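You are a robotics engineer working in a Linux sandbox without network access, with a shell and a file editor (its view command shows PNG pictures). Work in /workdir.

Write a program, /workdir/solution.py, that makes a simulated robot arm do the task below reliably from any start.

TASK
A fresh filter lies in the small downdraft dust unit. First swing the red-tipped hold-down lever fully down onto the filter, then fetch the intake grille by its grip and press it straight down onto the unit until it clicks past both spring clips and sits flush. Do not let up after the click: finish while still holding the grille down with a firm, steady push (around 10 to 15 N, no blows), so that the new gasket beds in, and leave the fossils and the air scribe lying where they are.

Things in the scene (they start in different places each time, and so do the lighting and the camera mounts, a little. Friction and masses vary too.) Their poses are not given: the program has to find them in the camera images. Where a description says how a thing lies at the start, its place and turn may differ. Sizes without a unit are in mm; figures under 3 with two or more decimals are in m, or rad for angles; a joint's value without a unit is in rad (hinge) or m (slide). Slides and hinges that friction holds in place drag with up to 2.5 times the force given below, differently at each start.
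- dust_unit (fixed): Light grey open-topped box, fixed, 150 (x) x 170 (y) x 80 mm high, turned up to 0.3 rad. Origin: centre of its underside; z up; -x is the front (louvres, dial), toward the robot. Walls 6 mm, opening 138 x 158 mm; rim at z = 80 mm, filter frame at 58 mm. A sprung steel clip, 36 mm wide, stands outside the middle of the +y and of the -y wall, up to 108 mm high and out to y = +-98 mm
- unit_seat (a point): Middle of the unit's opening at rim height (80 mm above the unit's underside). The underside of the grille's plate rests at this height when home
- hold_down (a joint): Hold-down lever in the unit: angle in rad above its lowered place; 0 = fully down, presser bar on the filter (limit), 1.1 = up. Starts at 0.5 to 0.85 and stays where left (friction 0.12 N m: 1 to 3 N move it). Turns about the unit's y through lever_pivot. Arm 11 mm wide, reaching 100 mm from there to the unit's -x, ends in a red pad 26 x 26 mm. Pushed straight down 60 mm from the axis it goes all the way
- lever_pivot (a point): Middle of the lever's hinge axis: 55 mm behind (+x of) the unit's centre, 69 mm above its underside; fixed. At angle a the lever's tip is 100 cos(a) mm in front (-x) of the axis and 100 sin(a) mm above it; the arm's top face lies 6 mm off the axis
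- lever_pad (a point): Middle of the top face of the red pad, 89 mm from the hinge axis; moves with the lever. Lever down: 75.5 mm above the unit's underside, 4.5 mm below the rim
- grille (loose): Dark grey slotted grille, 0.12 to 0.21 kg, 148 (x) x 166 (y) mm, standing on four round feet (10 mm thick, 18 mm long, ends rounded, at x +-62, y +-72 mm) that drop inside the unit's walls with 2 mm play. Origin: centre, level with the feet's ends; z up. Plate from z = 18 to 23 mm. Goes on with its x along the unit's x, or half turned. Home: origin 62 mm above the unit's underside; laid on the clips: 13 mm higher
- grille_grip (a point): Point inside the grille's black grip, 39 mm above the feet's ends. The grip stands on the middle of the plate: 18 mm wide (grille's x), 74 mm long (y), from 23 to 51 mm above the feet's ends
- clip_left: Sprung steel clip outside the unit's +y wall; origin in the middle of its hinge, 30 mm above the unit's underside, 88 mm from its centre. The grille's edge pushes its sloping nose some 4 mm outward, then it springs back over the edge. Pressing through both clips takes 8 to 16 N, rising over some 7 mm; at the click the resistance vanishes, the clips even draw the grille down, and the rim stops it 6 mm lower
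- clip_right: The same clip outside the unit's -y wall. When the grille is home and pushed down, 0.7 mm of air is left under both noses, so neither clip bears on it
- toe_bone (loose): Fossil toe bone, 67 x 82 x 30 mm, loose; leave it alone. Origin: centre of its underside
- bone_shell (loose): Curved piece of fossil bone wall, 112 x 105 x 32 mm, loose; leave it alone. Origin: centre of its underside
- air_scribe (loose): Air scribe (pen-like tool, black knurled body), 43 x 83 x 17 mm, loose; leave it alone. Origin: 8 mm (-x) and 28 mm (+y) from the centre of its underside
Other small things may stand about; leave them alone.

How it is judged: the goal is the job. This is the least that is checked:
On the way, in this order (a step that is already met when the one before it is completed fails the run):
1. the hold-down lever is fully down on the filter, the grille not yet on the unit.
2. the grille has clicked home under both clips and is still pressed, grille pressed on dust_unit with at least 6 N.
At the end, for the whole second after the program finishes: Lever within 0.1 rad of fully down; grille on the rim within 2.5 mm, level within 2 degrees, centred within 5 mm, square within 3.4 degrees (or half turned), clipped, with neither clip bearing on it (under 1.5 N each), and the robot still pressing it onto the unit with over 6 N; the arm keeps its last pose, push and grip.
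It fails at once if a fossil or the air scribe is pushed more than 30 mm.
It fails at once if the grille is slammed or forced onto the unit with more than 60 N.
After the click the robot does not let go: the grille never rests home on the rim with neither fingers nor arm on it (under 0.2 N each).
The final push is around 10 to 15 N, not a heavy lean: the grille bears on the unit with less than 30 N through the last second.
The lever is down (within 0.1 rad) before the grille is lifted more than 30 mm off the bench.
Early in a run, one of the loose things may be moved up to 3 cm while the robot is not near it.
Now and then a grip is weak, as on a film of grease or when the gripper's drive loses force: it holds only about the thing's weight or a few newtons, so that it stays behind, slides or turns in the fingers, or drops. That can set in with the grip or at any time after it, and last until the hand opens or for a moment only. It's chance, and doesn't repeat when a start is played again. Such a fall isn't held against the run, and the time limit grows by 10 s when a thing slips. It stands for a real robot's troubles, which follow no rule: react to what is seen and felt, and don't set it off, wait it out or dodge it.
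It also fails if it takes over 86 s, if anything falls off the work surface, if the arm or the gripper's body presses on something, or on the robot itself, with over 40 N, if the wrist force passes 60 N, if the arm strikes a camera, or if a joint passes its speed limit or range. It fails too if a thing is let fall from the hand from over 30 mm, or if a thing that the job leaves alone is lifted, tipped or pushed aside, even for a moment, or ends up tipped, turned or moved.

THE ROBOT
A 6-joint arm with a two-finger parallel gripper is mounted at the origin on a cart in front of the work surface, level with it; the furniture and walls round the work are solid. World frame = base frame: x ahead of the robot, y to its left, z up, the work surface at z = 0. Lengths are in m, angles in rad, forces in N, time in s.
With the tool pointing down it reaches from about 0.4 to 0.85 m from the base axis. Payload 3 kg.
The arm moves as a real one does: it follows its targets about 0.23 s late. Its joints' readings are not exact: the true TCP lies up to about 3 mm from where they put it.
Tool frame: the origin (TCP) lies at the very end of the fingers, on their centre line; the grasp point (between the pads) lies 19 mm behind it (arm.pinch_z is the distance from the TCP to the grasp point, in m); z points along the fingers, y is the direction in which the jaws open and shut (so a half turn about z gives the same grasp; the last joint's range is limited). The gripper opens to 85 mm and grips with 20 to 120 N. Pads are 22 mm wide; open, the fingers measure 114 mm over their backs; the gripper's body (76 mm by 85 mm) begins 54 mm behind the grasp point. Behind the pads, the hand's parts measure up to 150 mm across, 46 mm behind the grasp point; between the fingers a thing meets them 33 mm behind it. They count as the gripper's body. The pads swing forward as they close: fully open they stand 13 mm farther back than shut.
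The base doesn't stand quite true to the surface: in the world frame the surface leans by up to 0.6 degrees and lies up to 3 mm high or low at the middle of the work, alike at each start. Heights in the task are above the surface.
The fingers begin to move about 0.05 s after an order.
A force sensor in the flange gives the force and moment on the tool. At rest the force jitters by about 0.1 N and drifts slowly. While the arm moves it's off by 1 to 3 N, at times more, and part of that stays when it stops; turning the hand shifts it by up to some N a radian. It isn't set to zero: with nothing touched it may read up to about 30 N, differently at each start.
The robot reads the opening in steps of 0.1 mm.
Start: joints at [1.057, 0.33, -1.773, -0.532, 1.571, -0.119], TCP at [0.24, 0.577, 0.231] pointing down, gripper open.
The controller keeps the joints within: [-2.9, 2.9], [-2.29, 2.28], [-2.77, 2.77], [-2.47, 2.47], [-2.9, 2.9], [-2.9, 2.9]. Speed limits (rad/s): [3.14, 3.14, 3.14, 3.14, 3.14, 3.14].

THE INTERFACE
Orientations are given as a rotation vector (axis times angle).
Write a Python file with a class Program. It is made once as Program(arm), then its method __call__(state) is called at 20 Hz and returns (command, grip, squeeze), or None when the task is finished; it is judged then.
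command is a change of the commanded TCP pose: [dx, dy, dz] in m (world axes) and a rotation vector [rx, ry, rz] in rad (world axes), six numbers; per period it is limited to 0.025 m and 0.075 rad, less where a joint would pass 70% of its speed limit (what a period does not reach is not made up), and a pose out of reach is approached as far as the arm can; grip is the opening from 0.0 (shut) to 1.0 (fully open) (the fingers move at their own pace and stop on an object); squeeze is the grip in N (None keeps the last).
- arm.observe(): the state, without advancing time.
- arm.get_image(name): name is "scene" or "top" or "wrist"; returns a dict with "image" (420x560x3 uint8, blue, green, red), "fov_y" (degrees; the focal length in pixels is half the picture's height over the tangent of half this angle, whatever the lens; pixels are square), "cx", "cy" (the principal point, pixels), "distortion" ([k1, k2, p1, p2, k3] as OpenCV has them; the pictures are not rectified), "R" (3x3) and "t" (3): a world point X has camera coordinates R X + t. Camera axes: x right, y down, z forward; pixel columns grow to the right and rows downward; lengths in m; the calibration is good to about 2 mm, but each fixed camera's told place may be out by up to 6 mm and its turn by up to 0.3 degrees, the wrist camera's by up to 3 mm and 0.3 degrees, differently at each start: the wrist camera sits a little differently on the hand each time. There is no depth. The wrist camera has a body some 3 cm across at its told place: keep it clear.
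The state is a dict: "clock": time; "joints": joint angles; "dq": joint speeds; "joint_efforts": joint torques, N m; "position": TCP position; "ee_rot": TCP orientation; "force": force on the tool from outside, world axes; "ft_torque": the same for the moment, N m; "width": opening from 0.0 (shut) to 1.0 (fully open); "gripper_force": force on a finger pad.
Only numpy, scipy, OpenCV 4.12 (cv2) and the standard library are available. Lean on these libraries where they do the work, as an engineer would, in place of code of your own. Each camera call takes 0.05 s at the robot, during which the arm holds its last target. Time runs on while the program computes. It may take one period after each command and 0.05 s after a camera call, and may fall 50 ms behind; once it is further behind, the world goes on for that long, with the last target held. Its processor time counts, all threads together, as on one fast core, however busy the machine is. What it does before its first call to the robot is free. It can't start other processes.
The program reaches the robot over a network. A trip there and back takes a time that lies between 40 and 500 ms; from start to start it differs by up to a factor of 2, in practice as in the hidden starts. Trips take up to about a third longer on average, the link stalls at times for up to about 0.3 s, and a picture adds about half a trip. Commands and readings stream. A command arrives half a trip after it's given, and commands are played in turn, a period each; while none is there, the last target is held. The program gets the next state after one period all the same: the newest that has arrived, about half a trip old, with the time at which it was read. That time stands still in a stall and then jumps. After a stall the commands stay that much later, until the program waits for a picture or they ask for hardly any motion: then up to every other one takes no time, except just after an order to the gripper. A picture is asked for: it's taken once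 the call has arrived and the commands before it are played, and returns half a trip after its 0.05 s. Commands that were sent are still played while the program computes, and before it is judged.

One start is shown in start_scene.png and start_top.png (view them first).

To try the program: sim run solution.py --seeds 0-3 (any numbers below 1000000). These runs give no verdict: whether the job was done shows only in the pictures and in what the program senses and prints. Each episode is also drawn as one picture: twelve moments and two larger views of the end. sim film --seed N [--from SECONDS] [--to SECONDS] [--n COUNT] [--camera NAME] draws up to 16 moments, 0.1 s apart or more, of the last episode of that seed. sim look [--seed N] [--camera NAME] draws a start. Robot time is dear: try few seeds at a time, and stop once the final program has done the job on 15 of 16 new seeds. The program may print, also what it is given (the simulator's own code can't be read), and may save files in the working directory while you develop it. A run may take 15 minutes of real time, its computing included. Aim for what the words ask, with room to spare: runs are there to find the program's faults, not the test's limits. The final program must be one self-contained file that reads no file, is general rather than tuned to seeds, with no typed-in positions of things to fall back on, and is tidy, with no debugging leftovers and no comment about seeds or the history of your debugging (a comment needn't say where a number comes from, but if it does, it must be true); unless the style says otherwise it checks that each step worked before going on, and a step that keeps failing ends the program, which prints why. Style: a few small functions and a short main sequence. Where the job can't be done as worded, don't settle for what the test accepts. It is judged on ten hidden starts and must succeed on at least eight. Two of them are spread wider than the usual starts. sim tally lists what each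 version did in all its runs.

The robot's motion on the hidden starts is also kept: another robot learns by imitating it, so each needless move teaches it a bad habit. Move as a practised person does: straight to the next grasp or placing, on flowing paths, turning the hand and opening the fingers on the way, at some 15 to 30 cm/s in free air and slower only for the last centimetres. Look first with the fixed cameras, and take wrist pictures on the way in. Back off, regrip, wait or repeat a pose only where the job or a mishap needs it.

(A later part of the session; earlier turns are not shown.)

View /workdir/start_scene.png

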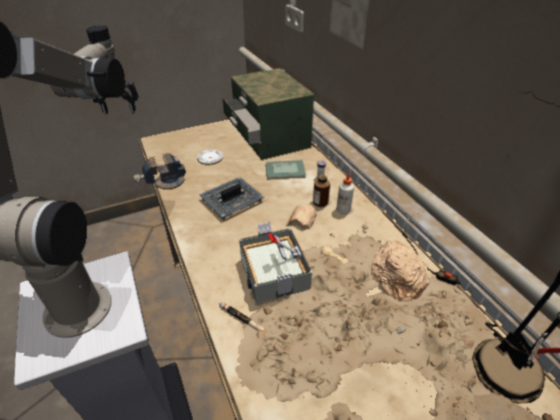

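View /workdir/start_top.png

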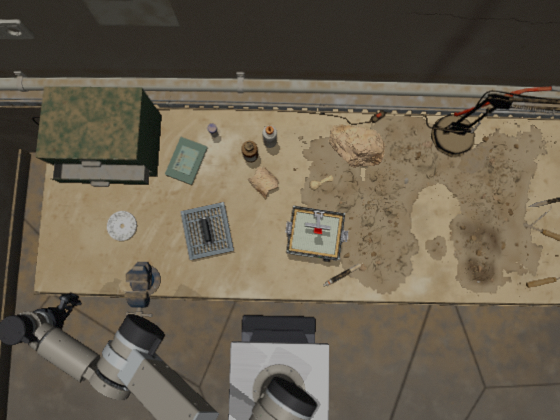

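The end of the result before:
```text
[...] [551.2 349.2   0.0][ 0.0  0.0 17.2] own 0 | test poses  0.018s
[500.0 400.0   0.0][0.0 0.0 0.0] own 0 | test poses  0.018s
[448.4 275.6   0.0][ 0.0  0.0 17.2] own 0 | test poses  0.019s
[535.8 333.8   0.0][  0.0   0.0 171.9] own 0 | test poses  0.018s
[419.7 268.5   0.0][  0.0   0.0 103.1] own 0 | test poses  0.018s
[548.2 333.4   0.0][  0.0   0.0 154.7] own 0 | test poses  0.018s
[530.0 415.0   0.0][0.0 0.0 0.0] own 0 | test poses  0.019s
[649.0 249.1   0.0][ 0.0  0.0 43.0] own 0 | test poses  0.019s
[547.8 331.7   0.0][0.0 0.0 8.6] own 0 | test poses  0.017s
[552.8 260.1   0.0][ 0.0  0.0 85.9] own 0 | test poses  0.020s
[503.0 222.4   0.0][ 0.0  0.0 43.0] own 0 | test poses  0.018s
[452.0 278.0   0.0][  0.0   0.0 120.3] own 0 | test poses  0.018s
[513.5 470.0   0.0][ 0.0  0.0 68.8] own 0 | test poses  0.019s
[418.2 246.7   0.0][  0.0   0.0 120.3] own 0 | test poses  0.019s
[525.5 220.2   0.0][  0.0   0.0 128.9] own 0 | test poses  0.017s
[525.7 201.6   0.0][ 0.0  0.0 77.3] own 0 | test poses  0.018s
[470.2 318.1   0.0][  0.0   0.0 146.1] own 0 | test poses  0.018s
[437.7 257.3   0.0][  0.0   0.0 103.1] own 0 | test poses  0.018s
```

```bash
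cd /tmp/dev; cat > t14.py <<'E'
exec(open('t12.py').read().split('tiles=[]')[0])
print([round(draw_out(d,survey_unit(d))*1e3) for d in tops])
E
python3 t14.py; cd /workdir; sim run solution.py --seeds 211; sim film --seed 211 --from 11 --to 14.5 --n 16 --camera scene
```

```text
[0, 0, 0, 0, 0, 0, 0, 0, 0, 0, 0, 0, 0, 0, 0, 0, 0, 0, 0, 0, 0, 0, 0, 0, 0, 0, 0, 0, 0, 0, 0, 0, 0, 0, 0, 0, 0]
seed 211: ran (22.81 s, 0.16 s of it while the program computed)
  peaks (forces smoothed over 0.04 s; joint_speed as a share of its limit): {'wrist_N': 29.61, 'joint_speed': 0.3}
  printed:
    Done: the grille is home and bears on the unit with 15.2 N.
seed 211 drawn, picture: /workdir/pics/film_54_211.png
1 run
picture: /workdir/pics/part_7_211.png
```

View /workdir/pics/part_7_211.png

```bash
cd /workdir; sim film --seed 211 --from 12 --to 15 --n 16 --camera wrist
```

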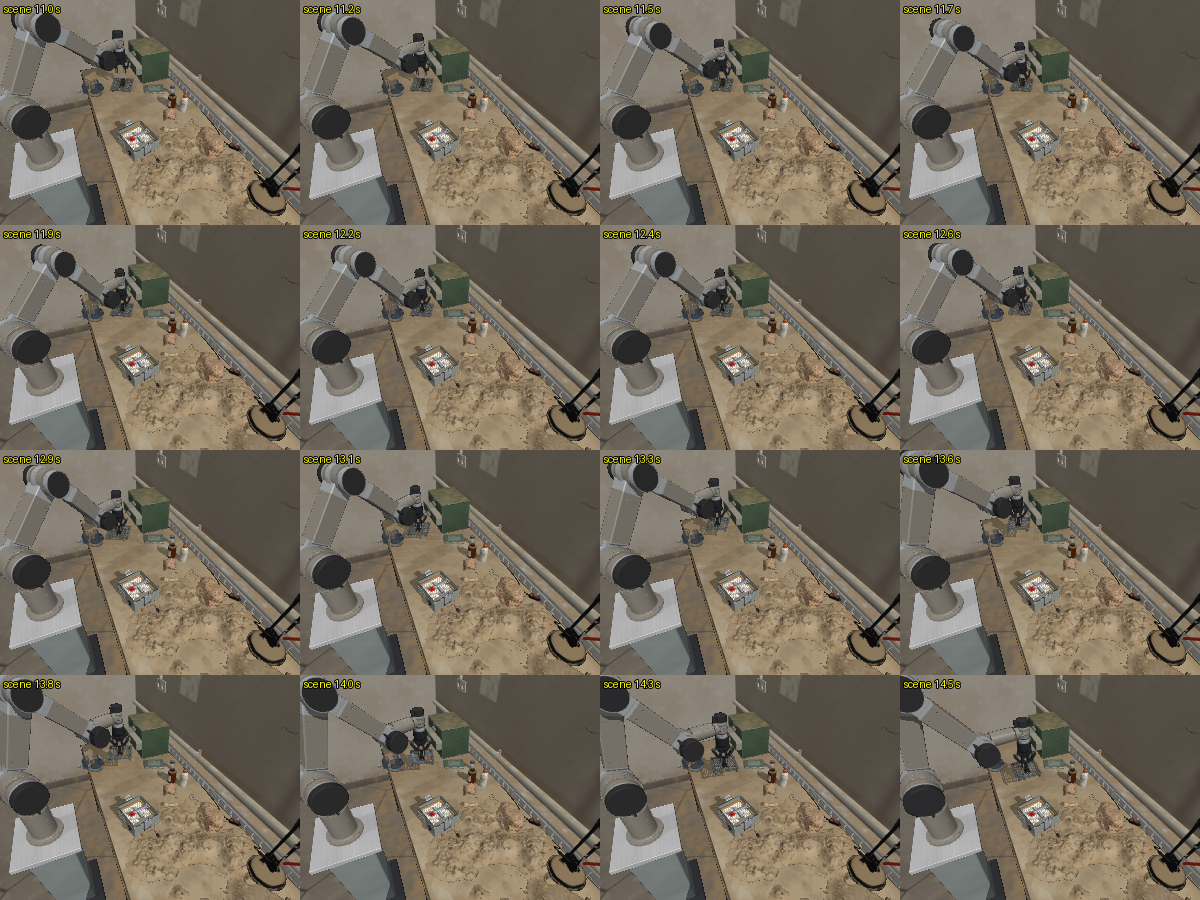

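```text
picture: /workdir/pics/part_8_211.png
```

View /workdir/pics/part_8_211.png

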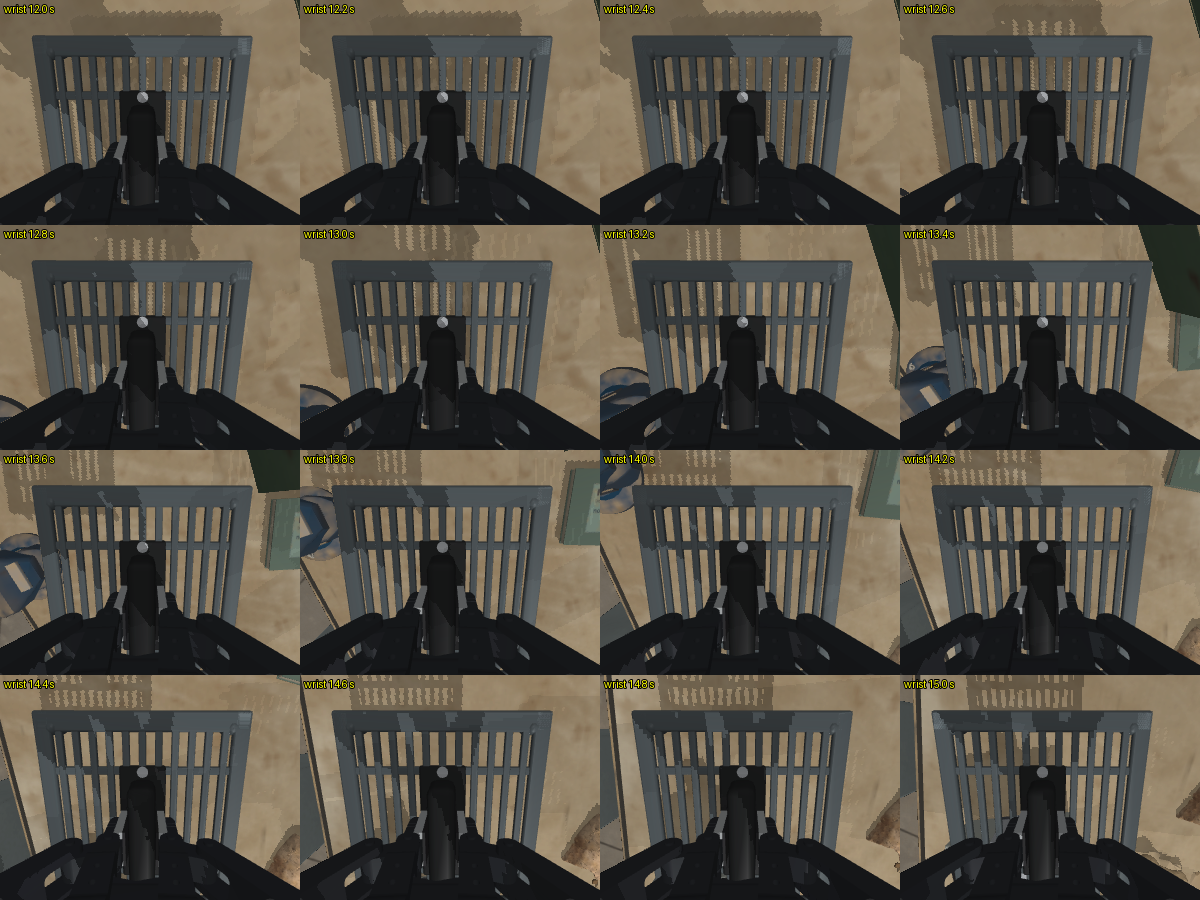

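```bash
cd /workdir; cp solution.py /tmp/dev/v18.py; sim run solution.py --seeds 300-307
```

```text
seed 300: ran (21.75 s, 0.14 s of it while the program computed)
  peaks (forces smoothed over 0.04 s; joint_speed as a share of its limit): {'wrist_N': 30.46, 'joint_speed': 0.27}
  printed:
    Done: the grille is home and bears on the unit with 16.3 N.
seed 301: ran (20.53 s, 0.08 s of it while the program computed)
  peaks (forces smoothed over 0.04 s; joint_speed as a share of its limit): {'wrist_N': 26.4, 'joint_speed': 0.36}
  printed:
    Done: the grille is home and bears on the unit with 11.8 N.
seed 302: ran (18.45 s, 0.12 s of it while the program computed)
  peaks (forces smoothed over 0.04 s; joint_speed as a share of its limit): {'wrist_N': 25.75, 'joint_speed': 0.26}
  printed:
    Done: the grille is home and bears on the unit with 12.8 N.
seed 303: ran (19.73 s, 0.3 s of it while the program computed)
  peaks (forces smoothed over 0.04 s; joint_speed as a share of its limit): {'wrist_N': 26.98, 'joint_speed': 0.27}
  printed:
    Done: the grille is home and bears on the unit with 11.2 N.
seed 304: ran (19.82 s, 0.17 s of it while the program computed)
  peaks (forces smoothed over 0.04 s; joint_speed as a share of its limit): {'wrist_N': 27.28, 'joint_speed': 0.44}
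  printed:
    Done: the grille is home and bears on the unit with 12.8 N.
seed 305: ran (22.43 s, 0.15 s of it while the program computed)
  peaks (forces smoothed over 0.04 s; joint_speed as a share of its limit): {'wrist_N': 29.99, 'joint_speed': 0.42}
  printed:
    Done: the grille is home and bears on the unit with 11.5 N.
seed 306: ran (28.91 s, 0.17 s of it while the program computed)
  peaks (forces smoothed over 0.04 s; joint_speed as a share of its limit): {'wrist_N': 27.48, 'joint_speed': 0.36}
  printed:
    Fetching the grille again: it is not in the fingers
    Fetching the grille again: it is not in the fingers
    Done: the grille is home and bears on the unit with 12.5 N.
seed 307: ran (20.56 s, 0.14 s of it while the program computed)
  peaks (forces smoothed over 0.04 s; joint_speed as a share of its limit): {'wrist_N': 29.64, 'joint_speed': 0.28}
  printed:
    Done: the grille is home and bears on the unit with 12.2 N.
seed 300 drawn, picture: /workdir/pics/film_62_300.png
seed 301 drawn, picture: /workdir/pics/film_62_301.png
seed 302 drawn, picture: /workdir/pics/film_62_302.png
seed 303 drawn, picture: /workdir/pics/film_62_303.png
seed 304 drawn, picture: /workdir/pics/film_62_304.png
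seed 305 drawn, picture: /workdir/pics/film_62_305.png
seed 306 drawn, picture: /workdir/pics/film_62_306.png
seed 307 drawn, picture: /workdir/pics/film_62_307.png
8 run
```

```bash
cd /workdir; sim film --seed 306 --from 8 --to 23 --n 16 --camera wrist; sim run solution.py --seeds 308-315
```

View /workdir/pics/film_62_306.png

```text
picture: /workdir/pics/part_9_306.png
seed 308: ran (20.59 s, 0.29 s of it while the program computed)
  peaks (forces smoothed over 0.04 s; joint_speed as a share of its limit): {'wrist_N': 29.01, 'joint_speed': 0.27}
  printed:
    Done: the grille is home and bears on the unit with 11.7 N.
seed 309: ran (19.99 s, 0.13 s of it while the program computed)
  peaks (forces smoothed over 0.04 s; joint_speed as a share of its limit): {'wrist_N': 28.47, 'joint_speed': 0.3}
  printed:
    Done: the grille is home and bears on the unit with 11.8 N.
seed 310: ran (21.08 s, 0.17 s of it while the program computed)
  peaks (forces smoothed over 0.04 s; joint_speed as a share of its limit): {'wrist_N': 28.12, 'joint_speed': 0.44}
  printed:
    Done: the grille is home and bears on the unit with 11.9 N.
seed 311: ran (20.98 s, 0.32 s of it while the program computed)
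  peaks (forces smoothed over 0.04 s; joint_speed as a share of its limit): {'wrist_N': 28.24, 'joint_speed': 0.3}
  printed:
    Done: the grille is home and bears on the unit with 11.9 N.
seed 312: ran (22.5 s, 0.22 s of it while the program computed)
  peaks (forces smoothed over 0.04 s; joint_speed as a share of its limit): {'wrist_N': 27.6, 'joint_speed': 0.42}
  printed:
    Done: the grille is home and bears on the unit with 11.7 N.
seed 313: ran (22.58 s, 0.25 s of it while the program computed)
  peaks (forces smoothed over 0.04 s; joint_speed as a share of its limit): {'wrist_N': 25.75, 'joint_speed': 0.23}
  printed:
    Done: the grille is home and bears on the unit with 12.7 N.
seed 314: ran (20.32 s, 0.15 s of it while the program computed)
  peaks (forces smoothed over 0.04 s; joint_speed as a share of its limit): {'wrist_N': 27.13, 'joint_speed': 0.32}
  printed:
    Done: the grille is home and bears on the unit with 12.2 N.
seed 315: ran (31.42 s, 0.33 s of it while the program computed)
  peaks (forces smoothed over 0.04 s; joint_speed as a share of its limit): {'wrist_N': 30.99, 'joint_speed': 0.3}
  printed:
    Done: the grille is home and bears on the unit with 17.9 N.
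seed 308 drawn, picture: /workdir/pics/film_70_308.png
seed 309 drawn, picture: /workdir/pics/film_70_309.png
seed 310 drawn, picture: /workdir/pics/film_70_310.png
seed 311 drawn, picture: /workdir/pics/film_70_311.png
seed 312 drawn, picture: /workdir/pics/film_70_312.png
seed 313 drawn, picture: /workdir/pics/film_70_313.png
seed 314 drawn, picture: /workdir/pics/film_70_314.png
seed 315 drawn, picture: /workdir/pics/film_70_315.png
8 run
```

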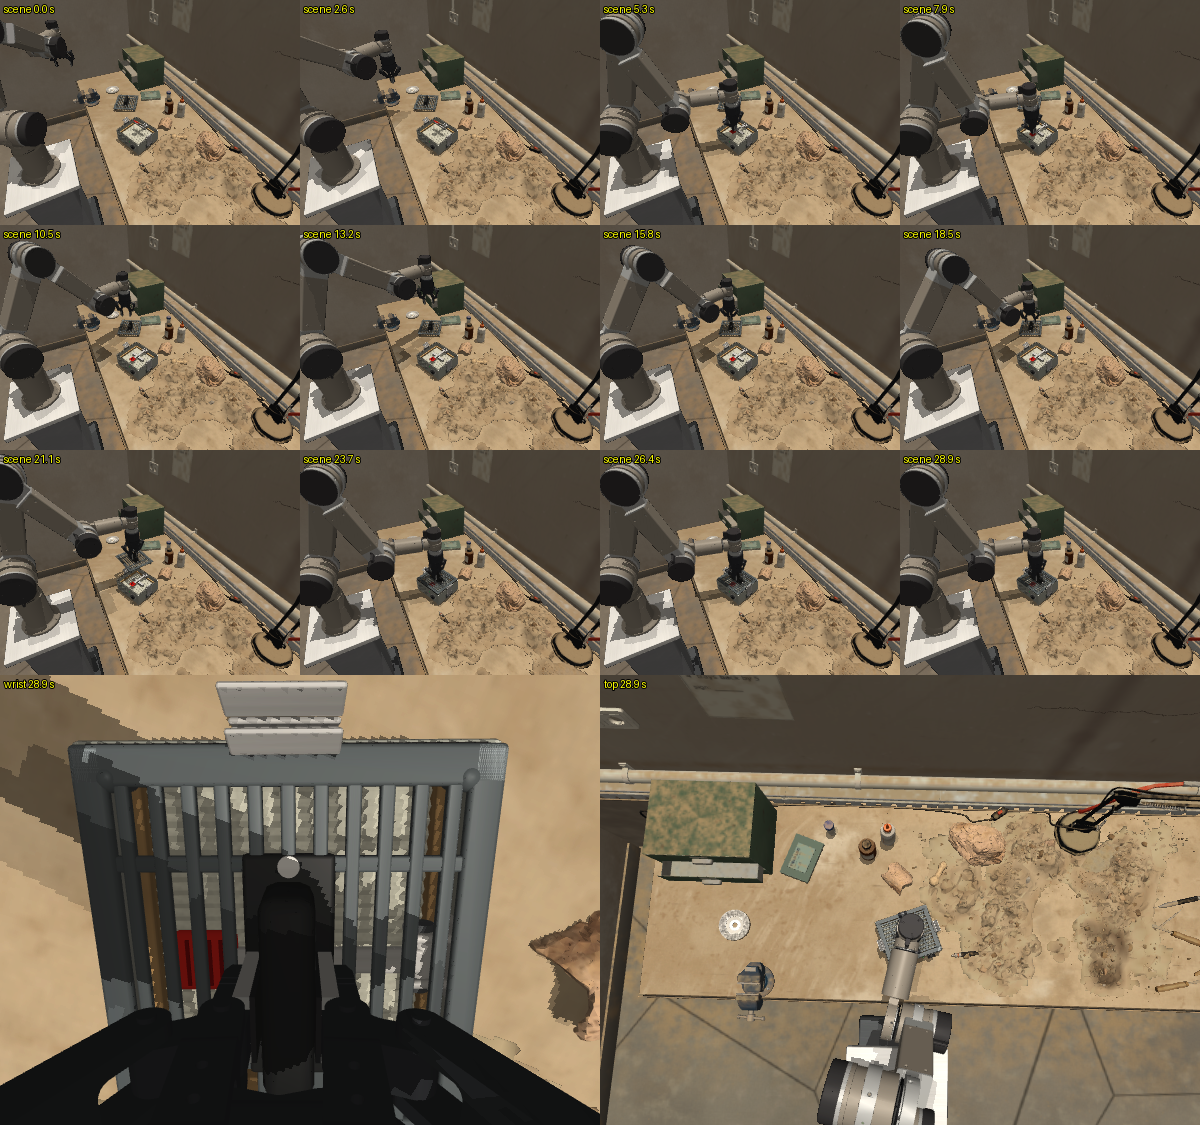

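View /workdir/pics/part_9_306.png

```bash
cd /workdir; sim film --seed 306 --from 11.2 --to 13.45 --n 16 --camera wrist; sim film --seed 306 --from 14.8 --to 17.05 --n 16 --camera wrist; sim tally | tail -20
```

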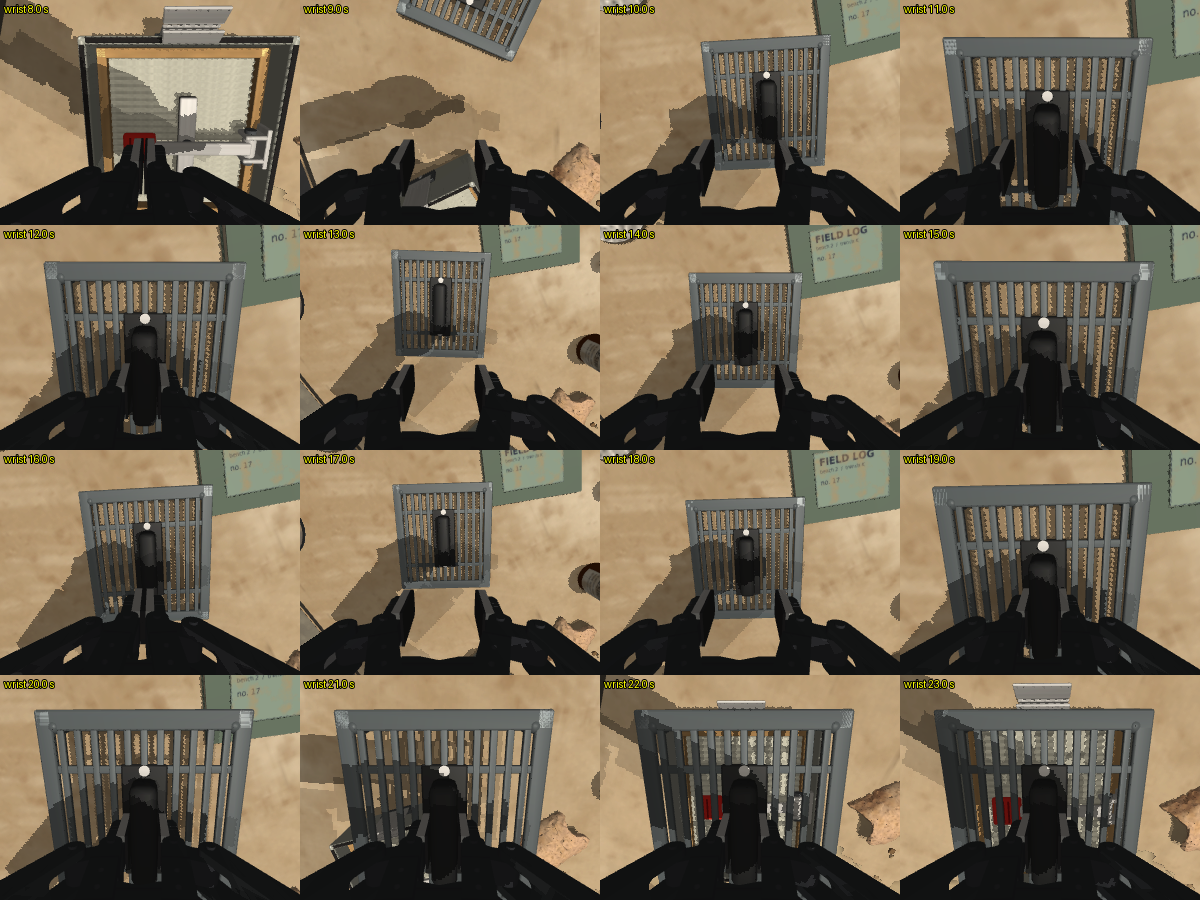

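```text
picture: /workdir/pics/part_10_306.png
picture: /workdir/pics/part_11_306.png
versions 1-7: 16 runs
version 8, drop6.py: 1 runs, on seeds 6; peak wrist force 78 N, highest fall 32 mm, largest shift of a thing to be left alone 0 mm
version 9, drop7.py: 1 runs, on seeds 7; peak wrist force 68 N, highest fall 21 mm, largest shift of a thing to be left alone 0 mm
version 10, drop8.py: 1 runs, on seeds 8; peak wrist force 64 N, highest fall 27 mm, largest shift of a thing to be left alone 0 mm
version 11, drop6.py: 1 runs, on seeds 6; peak wrist force 24 N, highest fall 33 mm, largest shift of a thing to be left alone 0 mm
version 12, drop7.py: 1 runs, on seeds 7; peak wrist force 28 N, highest fall 22 mm, largest shift of a thing to be left alone 0 mm
version 13, drop8.py: 1 runs, on seeds 8; peak wrist force 31 N, highest fall 16 mm, largest shift of a thing to be left alone 0 mm
version 14, dev.py: 4 runs, on seeds 20,23,28-29; peak wrist force 31 N, highest fall 0 mm, largest shift of a thing to be left alone 0 mm
version 15, solution.py: 8 runs, on seeds 100-107; peak wrist force 34 N, highest fall 0 mm, largest shift of a thing to be left alone 0 mm
version 16, dev.py: 2 runs, on seeds 103,106; peak wrist force 27 N, highest fall 0 mm, largest shift of a thing to be left alone 0 mm
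version 17, solution.py: 16 runs, on seeds 200-215; peak wrist force 33 N, highest fall 0 mm, largest shift of a thing to be left alone 0 mm
version 18, g2.py: 1 runs, on seeds 211; peak wrist force 0 N, highest fall 0 mm, largest shift of a thing to be left alone 0 mm
version 19, solution.py as it stands: 17 runs, on seeds 211,300-315; peak wrist force 31 N, highest fall 0 mm, largest shift of a thing to be left alone 0 mm
```

View /workdir/pics/part_11_306.png

```bash
cd /workdir; python3 - <<'E'
import cv2,glob,numpy as np
W=[];T=[]
for s in range(300,316):
    im=cv2.imread(glob.glob(f'pics/film_*_{s}.png')[0])
    for L,t in((W,im[675:,:600]),(T,im[675:,600:])):
        t=cv2.resize(t,(450,338),interpolation=cv2.INTER_AREA);cv2.putText(t,str(s),(380,25),0,0.8,(0,255,255),2);L.append(t)
for n,L in(('w',W),('t',T)): cv2.imwrite(f'/tmp/dev/end_{n}.png',np.vstack([np.hstack(L[i:i+4]) for i in range(0,16,4)]))
E
```

View /tmp/dev/end_w.png

View /tmp/dev/end_t.png

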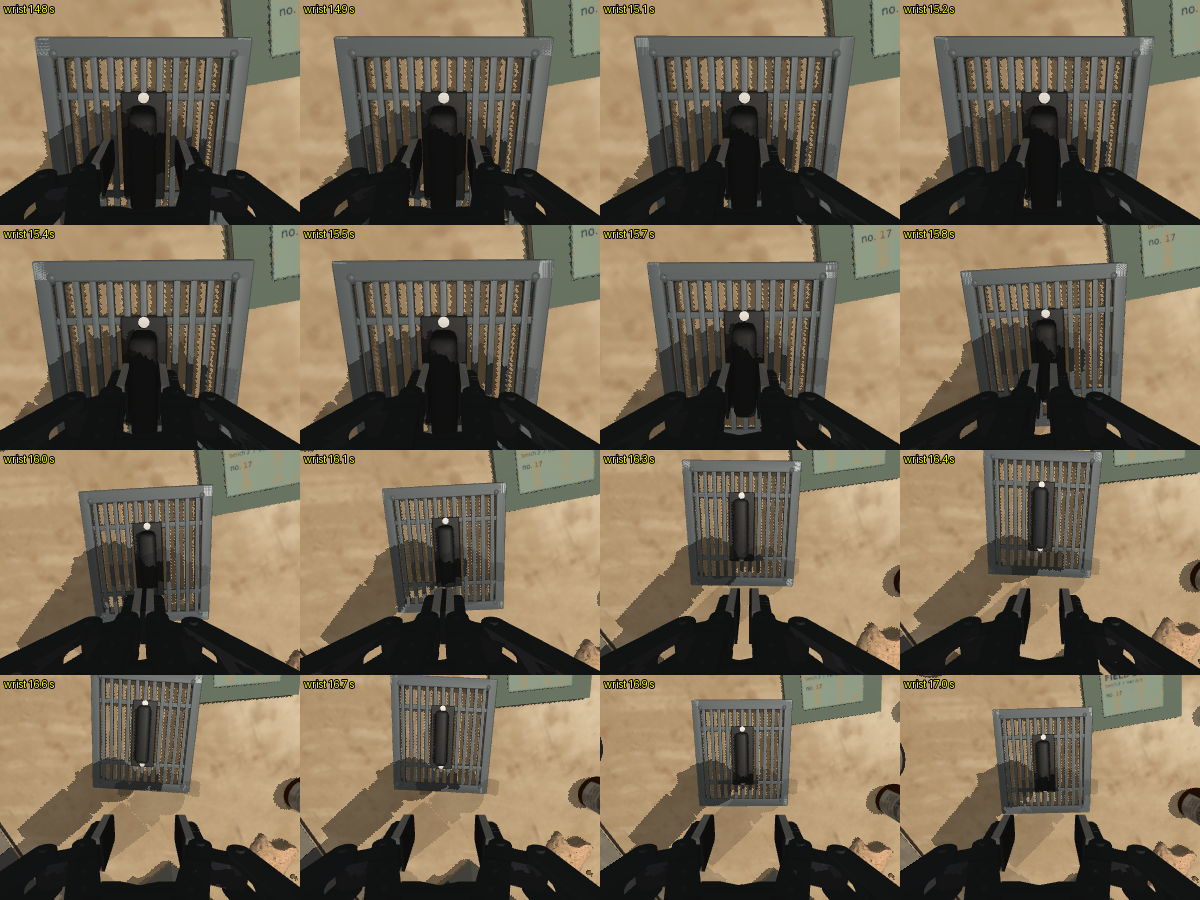

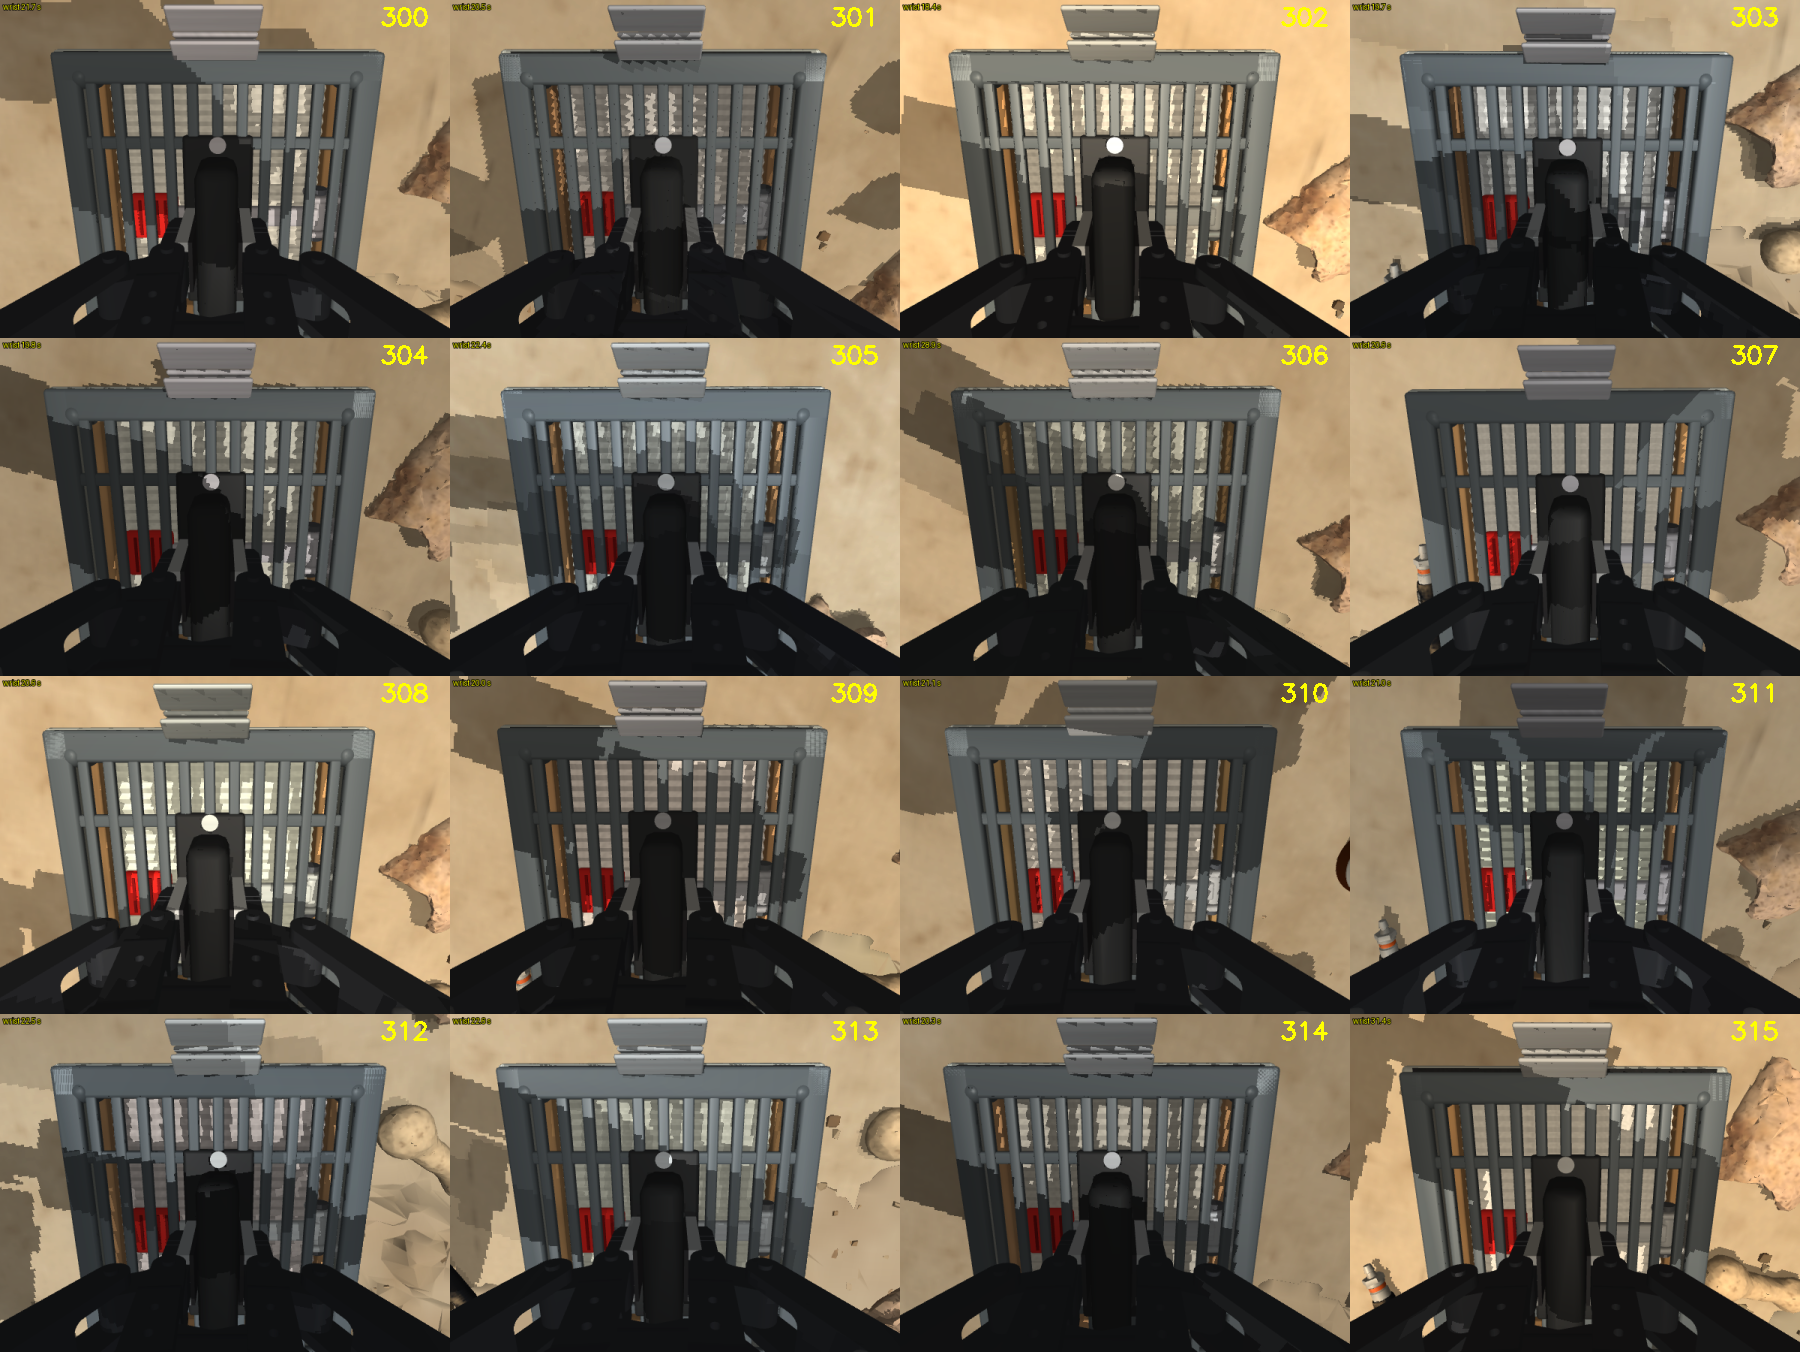

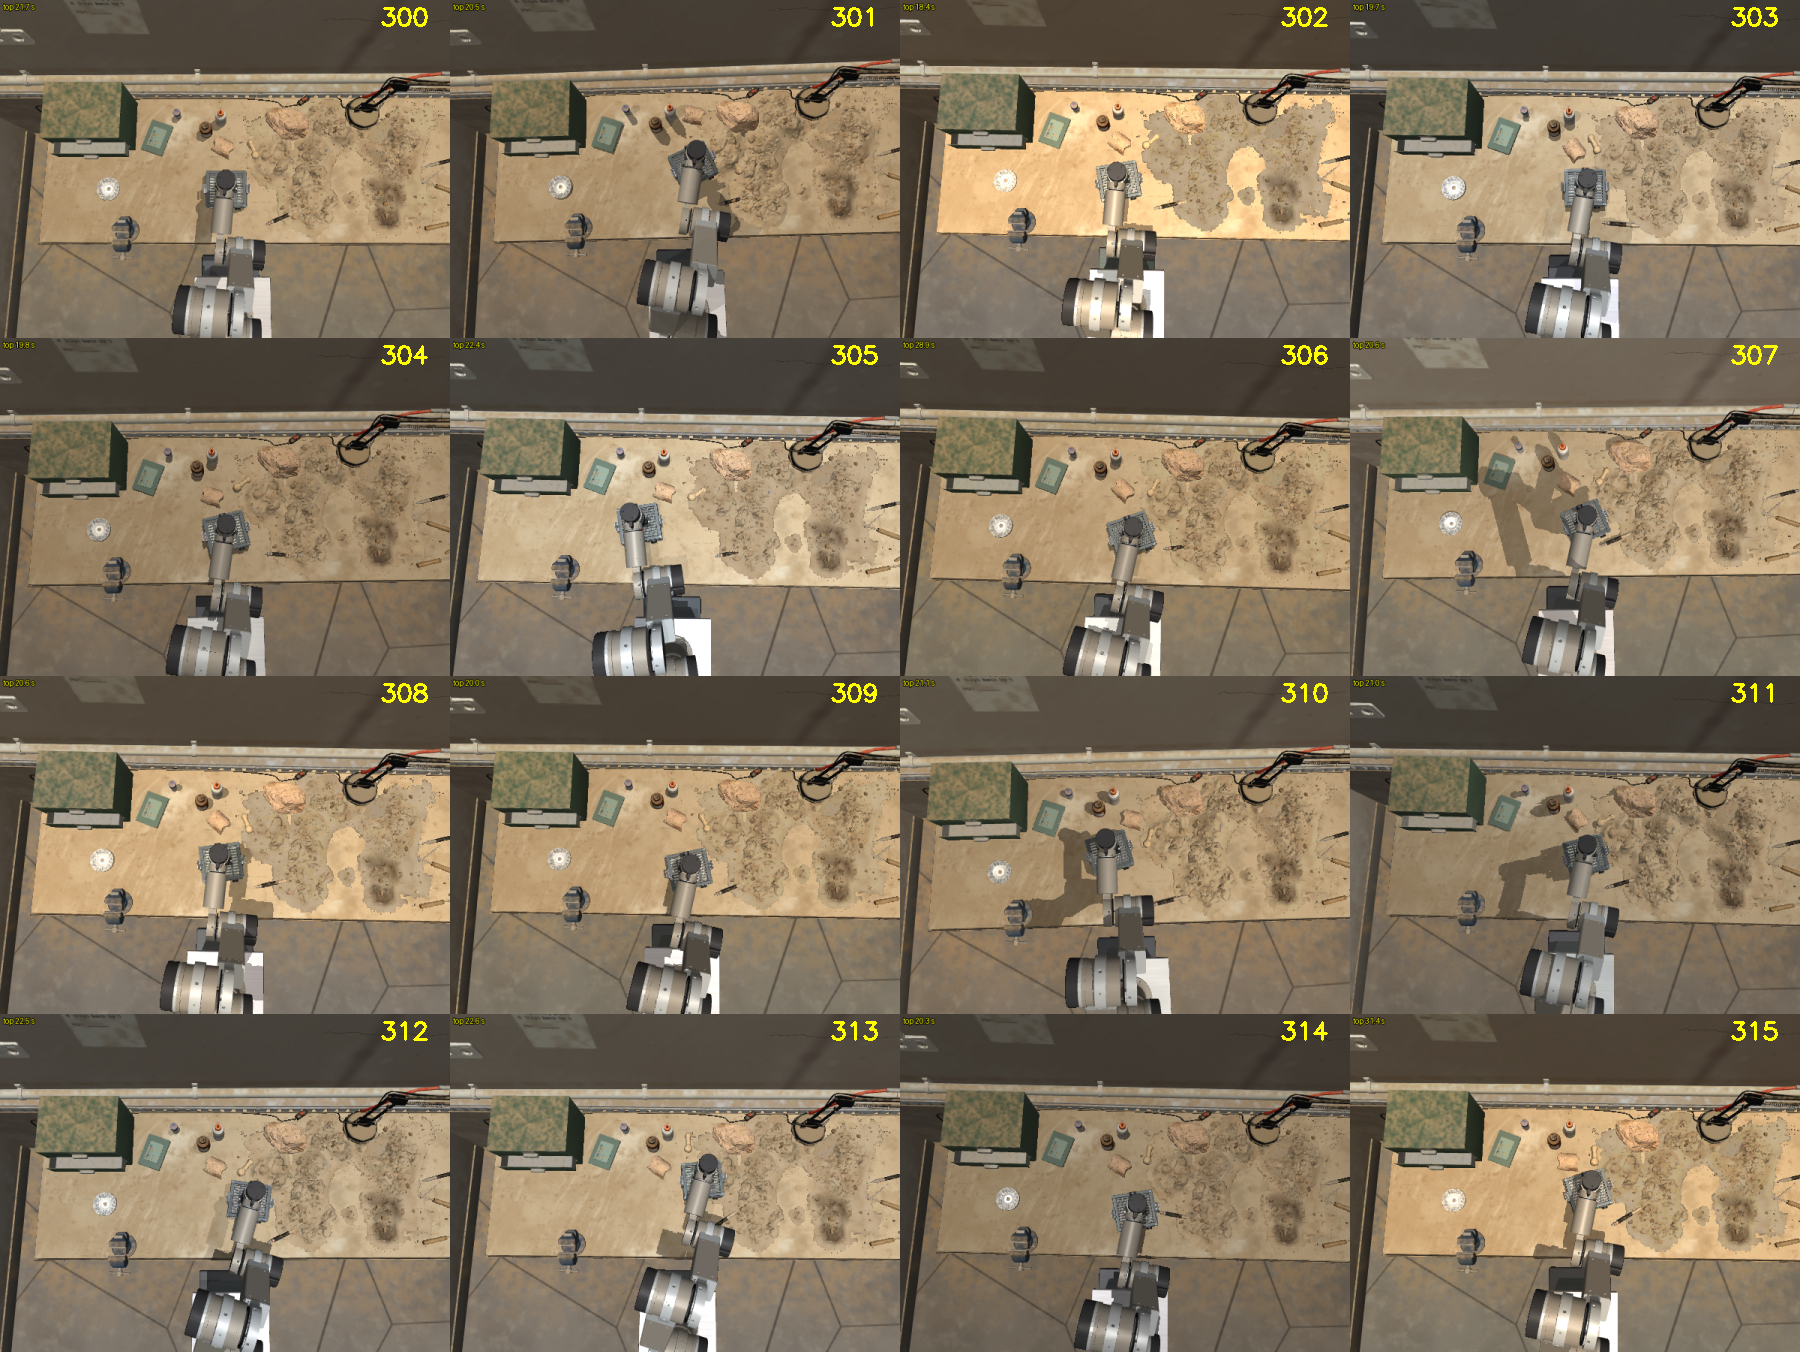

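```bash
cd /workdir; sim film --seed 315 --from 15 --to 31 --n 16 --camera wrist; cat /tmp/dev/wrap.py; cat /tmp/dev/an.py
```

View /workdir/pics/film_70_315.png

View /workdir/pics/part_12_315.png

```text
picture: /workdir/pics/part_12_315.png

import pickle,time
_P=Program; _fit=fit
def _show(T): return str(np.round(T[:3,3]*1e3,1))+str(np.round(np.degrees(Rotation.from_matrix(T[:3,:3]).as_euler('xyz')),1))
_ev=[]
def fit(shot,thing,start,fr,**k):
    r=_fit(shot,thing,start,fr,**k); _ev.append('  fit %s %s %.2f'%('U' if thing is UNIT else 'G',_show(r[0]),r[1])); return r
class _Arm:
    def __init__(s,a,o): s.a=a;s.o=o
    def get_image(s,n):
        d=s.a.get_image(n); s.o.put('shot',(n,d,len(s.o.log))); return d
    def observe(s): return s.a.observe()
class Program(_P):
    def __init__(s,arm):
        s.f=open('d/q_%d.pkl'%time.time_ns(),'wb');s.log=[];s.tail=None;s.raw=arm;super().__init__(_Arm(arm,s))
    def put(s,k,v): pickle.dump((k,v),s.f); s.f.flush()
    def phase(s):
        g=s.steps;n=[]
        while g is not None and getattr(g,'gi_frame',None): n.append(g.gi_code.co_name);g=g.gi_yieldfrom
        return '/'.join(n[1:])
    def __call__(s,st):
        if s.tail is None:
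            try: r=super().__call__(st)
            except Exception:
                import traceback;traceback.print_exc();r=None
            if r is None: s.tail=TAIL
            else: r=hook(s,st,r)
        if s.tail is not None:
            r=(np.zeros(6),s.opening/STROKE,None);s.tail-=1
        s.log.append((st,s.target.copy(),s.phase() or 'end',s.opening))
        s.put('log',s.log[-1])
        while _ev: s.put('ev',_ev.pop(0))
        s.unit is not None and s.put('var',dict(unit=getattr(s,'unit',None),off=getattr(s,'felt_over_seen',None),hic=s.hand_in_camera))
        if 'line_up' in s.log[-1][2]: s.put('var',dict(inh=s.in_hand))
        if s.tail is not None and s.tail<0:
            s.arm.get_image('wrist')
            print('id',np.round(s.unit[:3,3]*1e3)); return None
        return r
TAIL=24
def hook(s,st,r): return r
_ga=grille_askew
def grille_askew(*a):
    r=_ga(*a); _ev.append('  askew '+(_show(r) if r is not None else 'None')); return r
import pickle,glob,sys,numpy as np,cv2
from solution import *
np.set_printoptions(precision=1,suppress=True,linewidth=220,floatmode='fixed')
def show(T): return str(T[:3,3]*1e3)+str(np.degrees(Rotation.from_matrix(T[:3,:3]).as_euler('xyz')))
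def load(f):
    D=dict(log=[],shots=[],ev=[],inh=None);h=open(f,'rb')
    while 1:
        try:k,v=pickle.load(h)
        except Exception:return D
        if k=='var':D.update(v)
        else:D[{'shot':'shots'}.get(k,k)].append(v)
n=int(sys.argv[1]);verbose=sys.argv[2] if len(sys.argv)>2 else None
ims=[]
for f in sorted(glob.glob('d/q_*'))[-n:]:
    D=load(f);L=D['log'];print('==',f,'unit',show(D['unit']),'off',D['off'] and round(D['off']*1e3,1));print('\n'.join(e for e in D['ev'] if 'askew' in e or float(e[-4:])>.3))
    ph=None;s=''
    for st,T,p,o in L:
        if p!=ph: s+=' %s@%.1f'%(p,st['clock']);ph=p
    print(s)
    if D['inh'] is not None: print('inhand',show(D['inh']))
    idx=[i for i,l in enumerate(L) if 'press_through' in l[2]]
    if idx:
        i0=[i for i in idx if i-1 not in idx][-1]
        i1=max([i0]+[i for i in idx if i>=i0 and L[i][0]['position'][2]>L[-1][0]['position'][2]+.019]);F0=np.median([l[0]['force'] for l in L[i1-4:i1+1]],0);M0=np.median([l[0]['ft_torque'] for l in L[i1-4:i1+1]],0);R=D['unit'][:3,:3].T
        home=D['unit']@pose((0,0,.062))@np.linalg.inv(D['inh'])
        def row(l):
            st,T,p,o=l;F=st['force']-F0;M=st['ft_torque']-M0+np.cross([0,0,.205],F)
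            return '%.2f %-18s cmd %.2f pos %s F %s M(Ncm) %s w %.1f g %.0f'%(st['clock'],p[-18:],(T[2,3]-home[2,3])*1e3,R@(st['position']-home[:3,3])*1e3,R@F,R@M*100,st['width']*85,st['gripper_force'])
        if verbose and 'p' in verbose:
            for l in L[i0-4::2]: print(row(l))
        else: print('maxFz %.1f'%max(l[0]['force'][2]-F0[2] for l in L[i0:]));print(row(L[-25]));print(row(L[-1]))
    if verbose and 'l' in verbose:
        for st,T,p,o in [l for i,l in enumerate(L) if i%2==0 and i>45 and 'seat' not in l[2] and l[2]!='end']:
            print('%.2f %-22s'%(st['clock'],p),T[:3,3]*1e3,st['position']*1e3,st['force']-L[50][0]['force'],'%.1f %.0f'%(st['width']*85,st['gripper_force']))
    ims+=[x[1]['image'] for x in D['shots'][2:]]
ims=[cv2.resize(i,None,fx=.6,fy=.6,interpolation=cv2.INTER_AREA) for i in ims];ims+=[ims[0]*0]*(-len(ims)%6)
cv2.imwrite('m.png',np.vstack([np.hstack(ims[i:i+6]) for i in range(0,len(ims),6)]))
```

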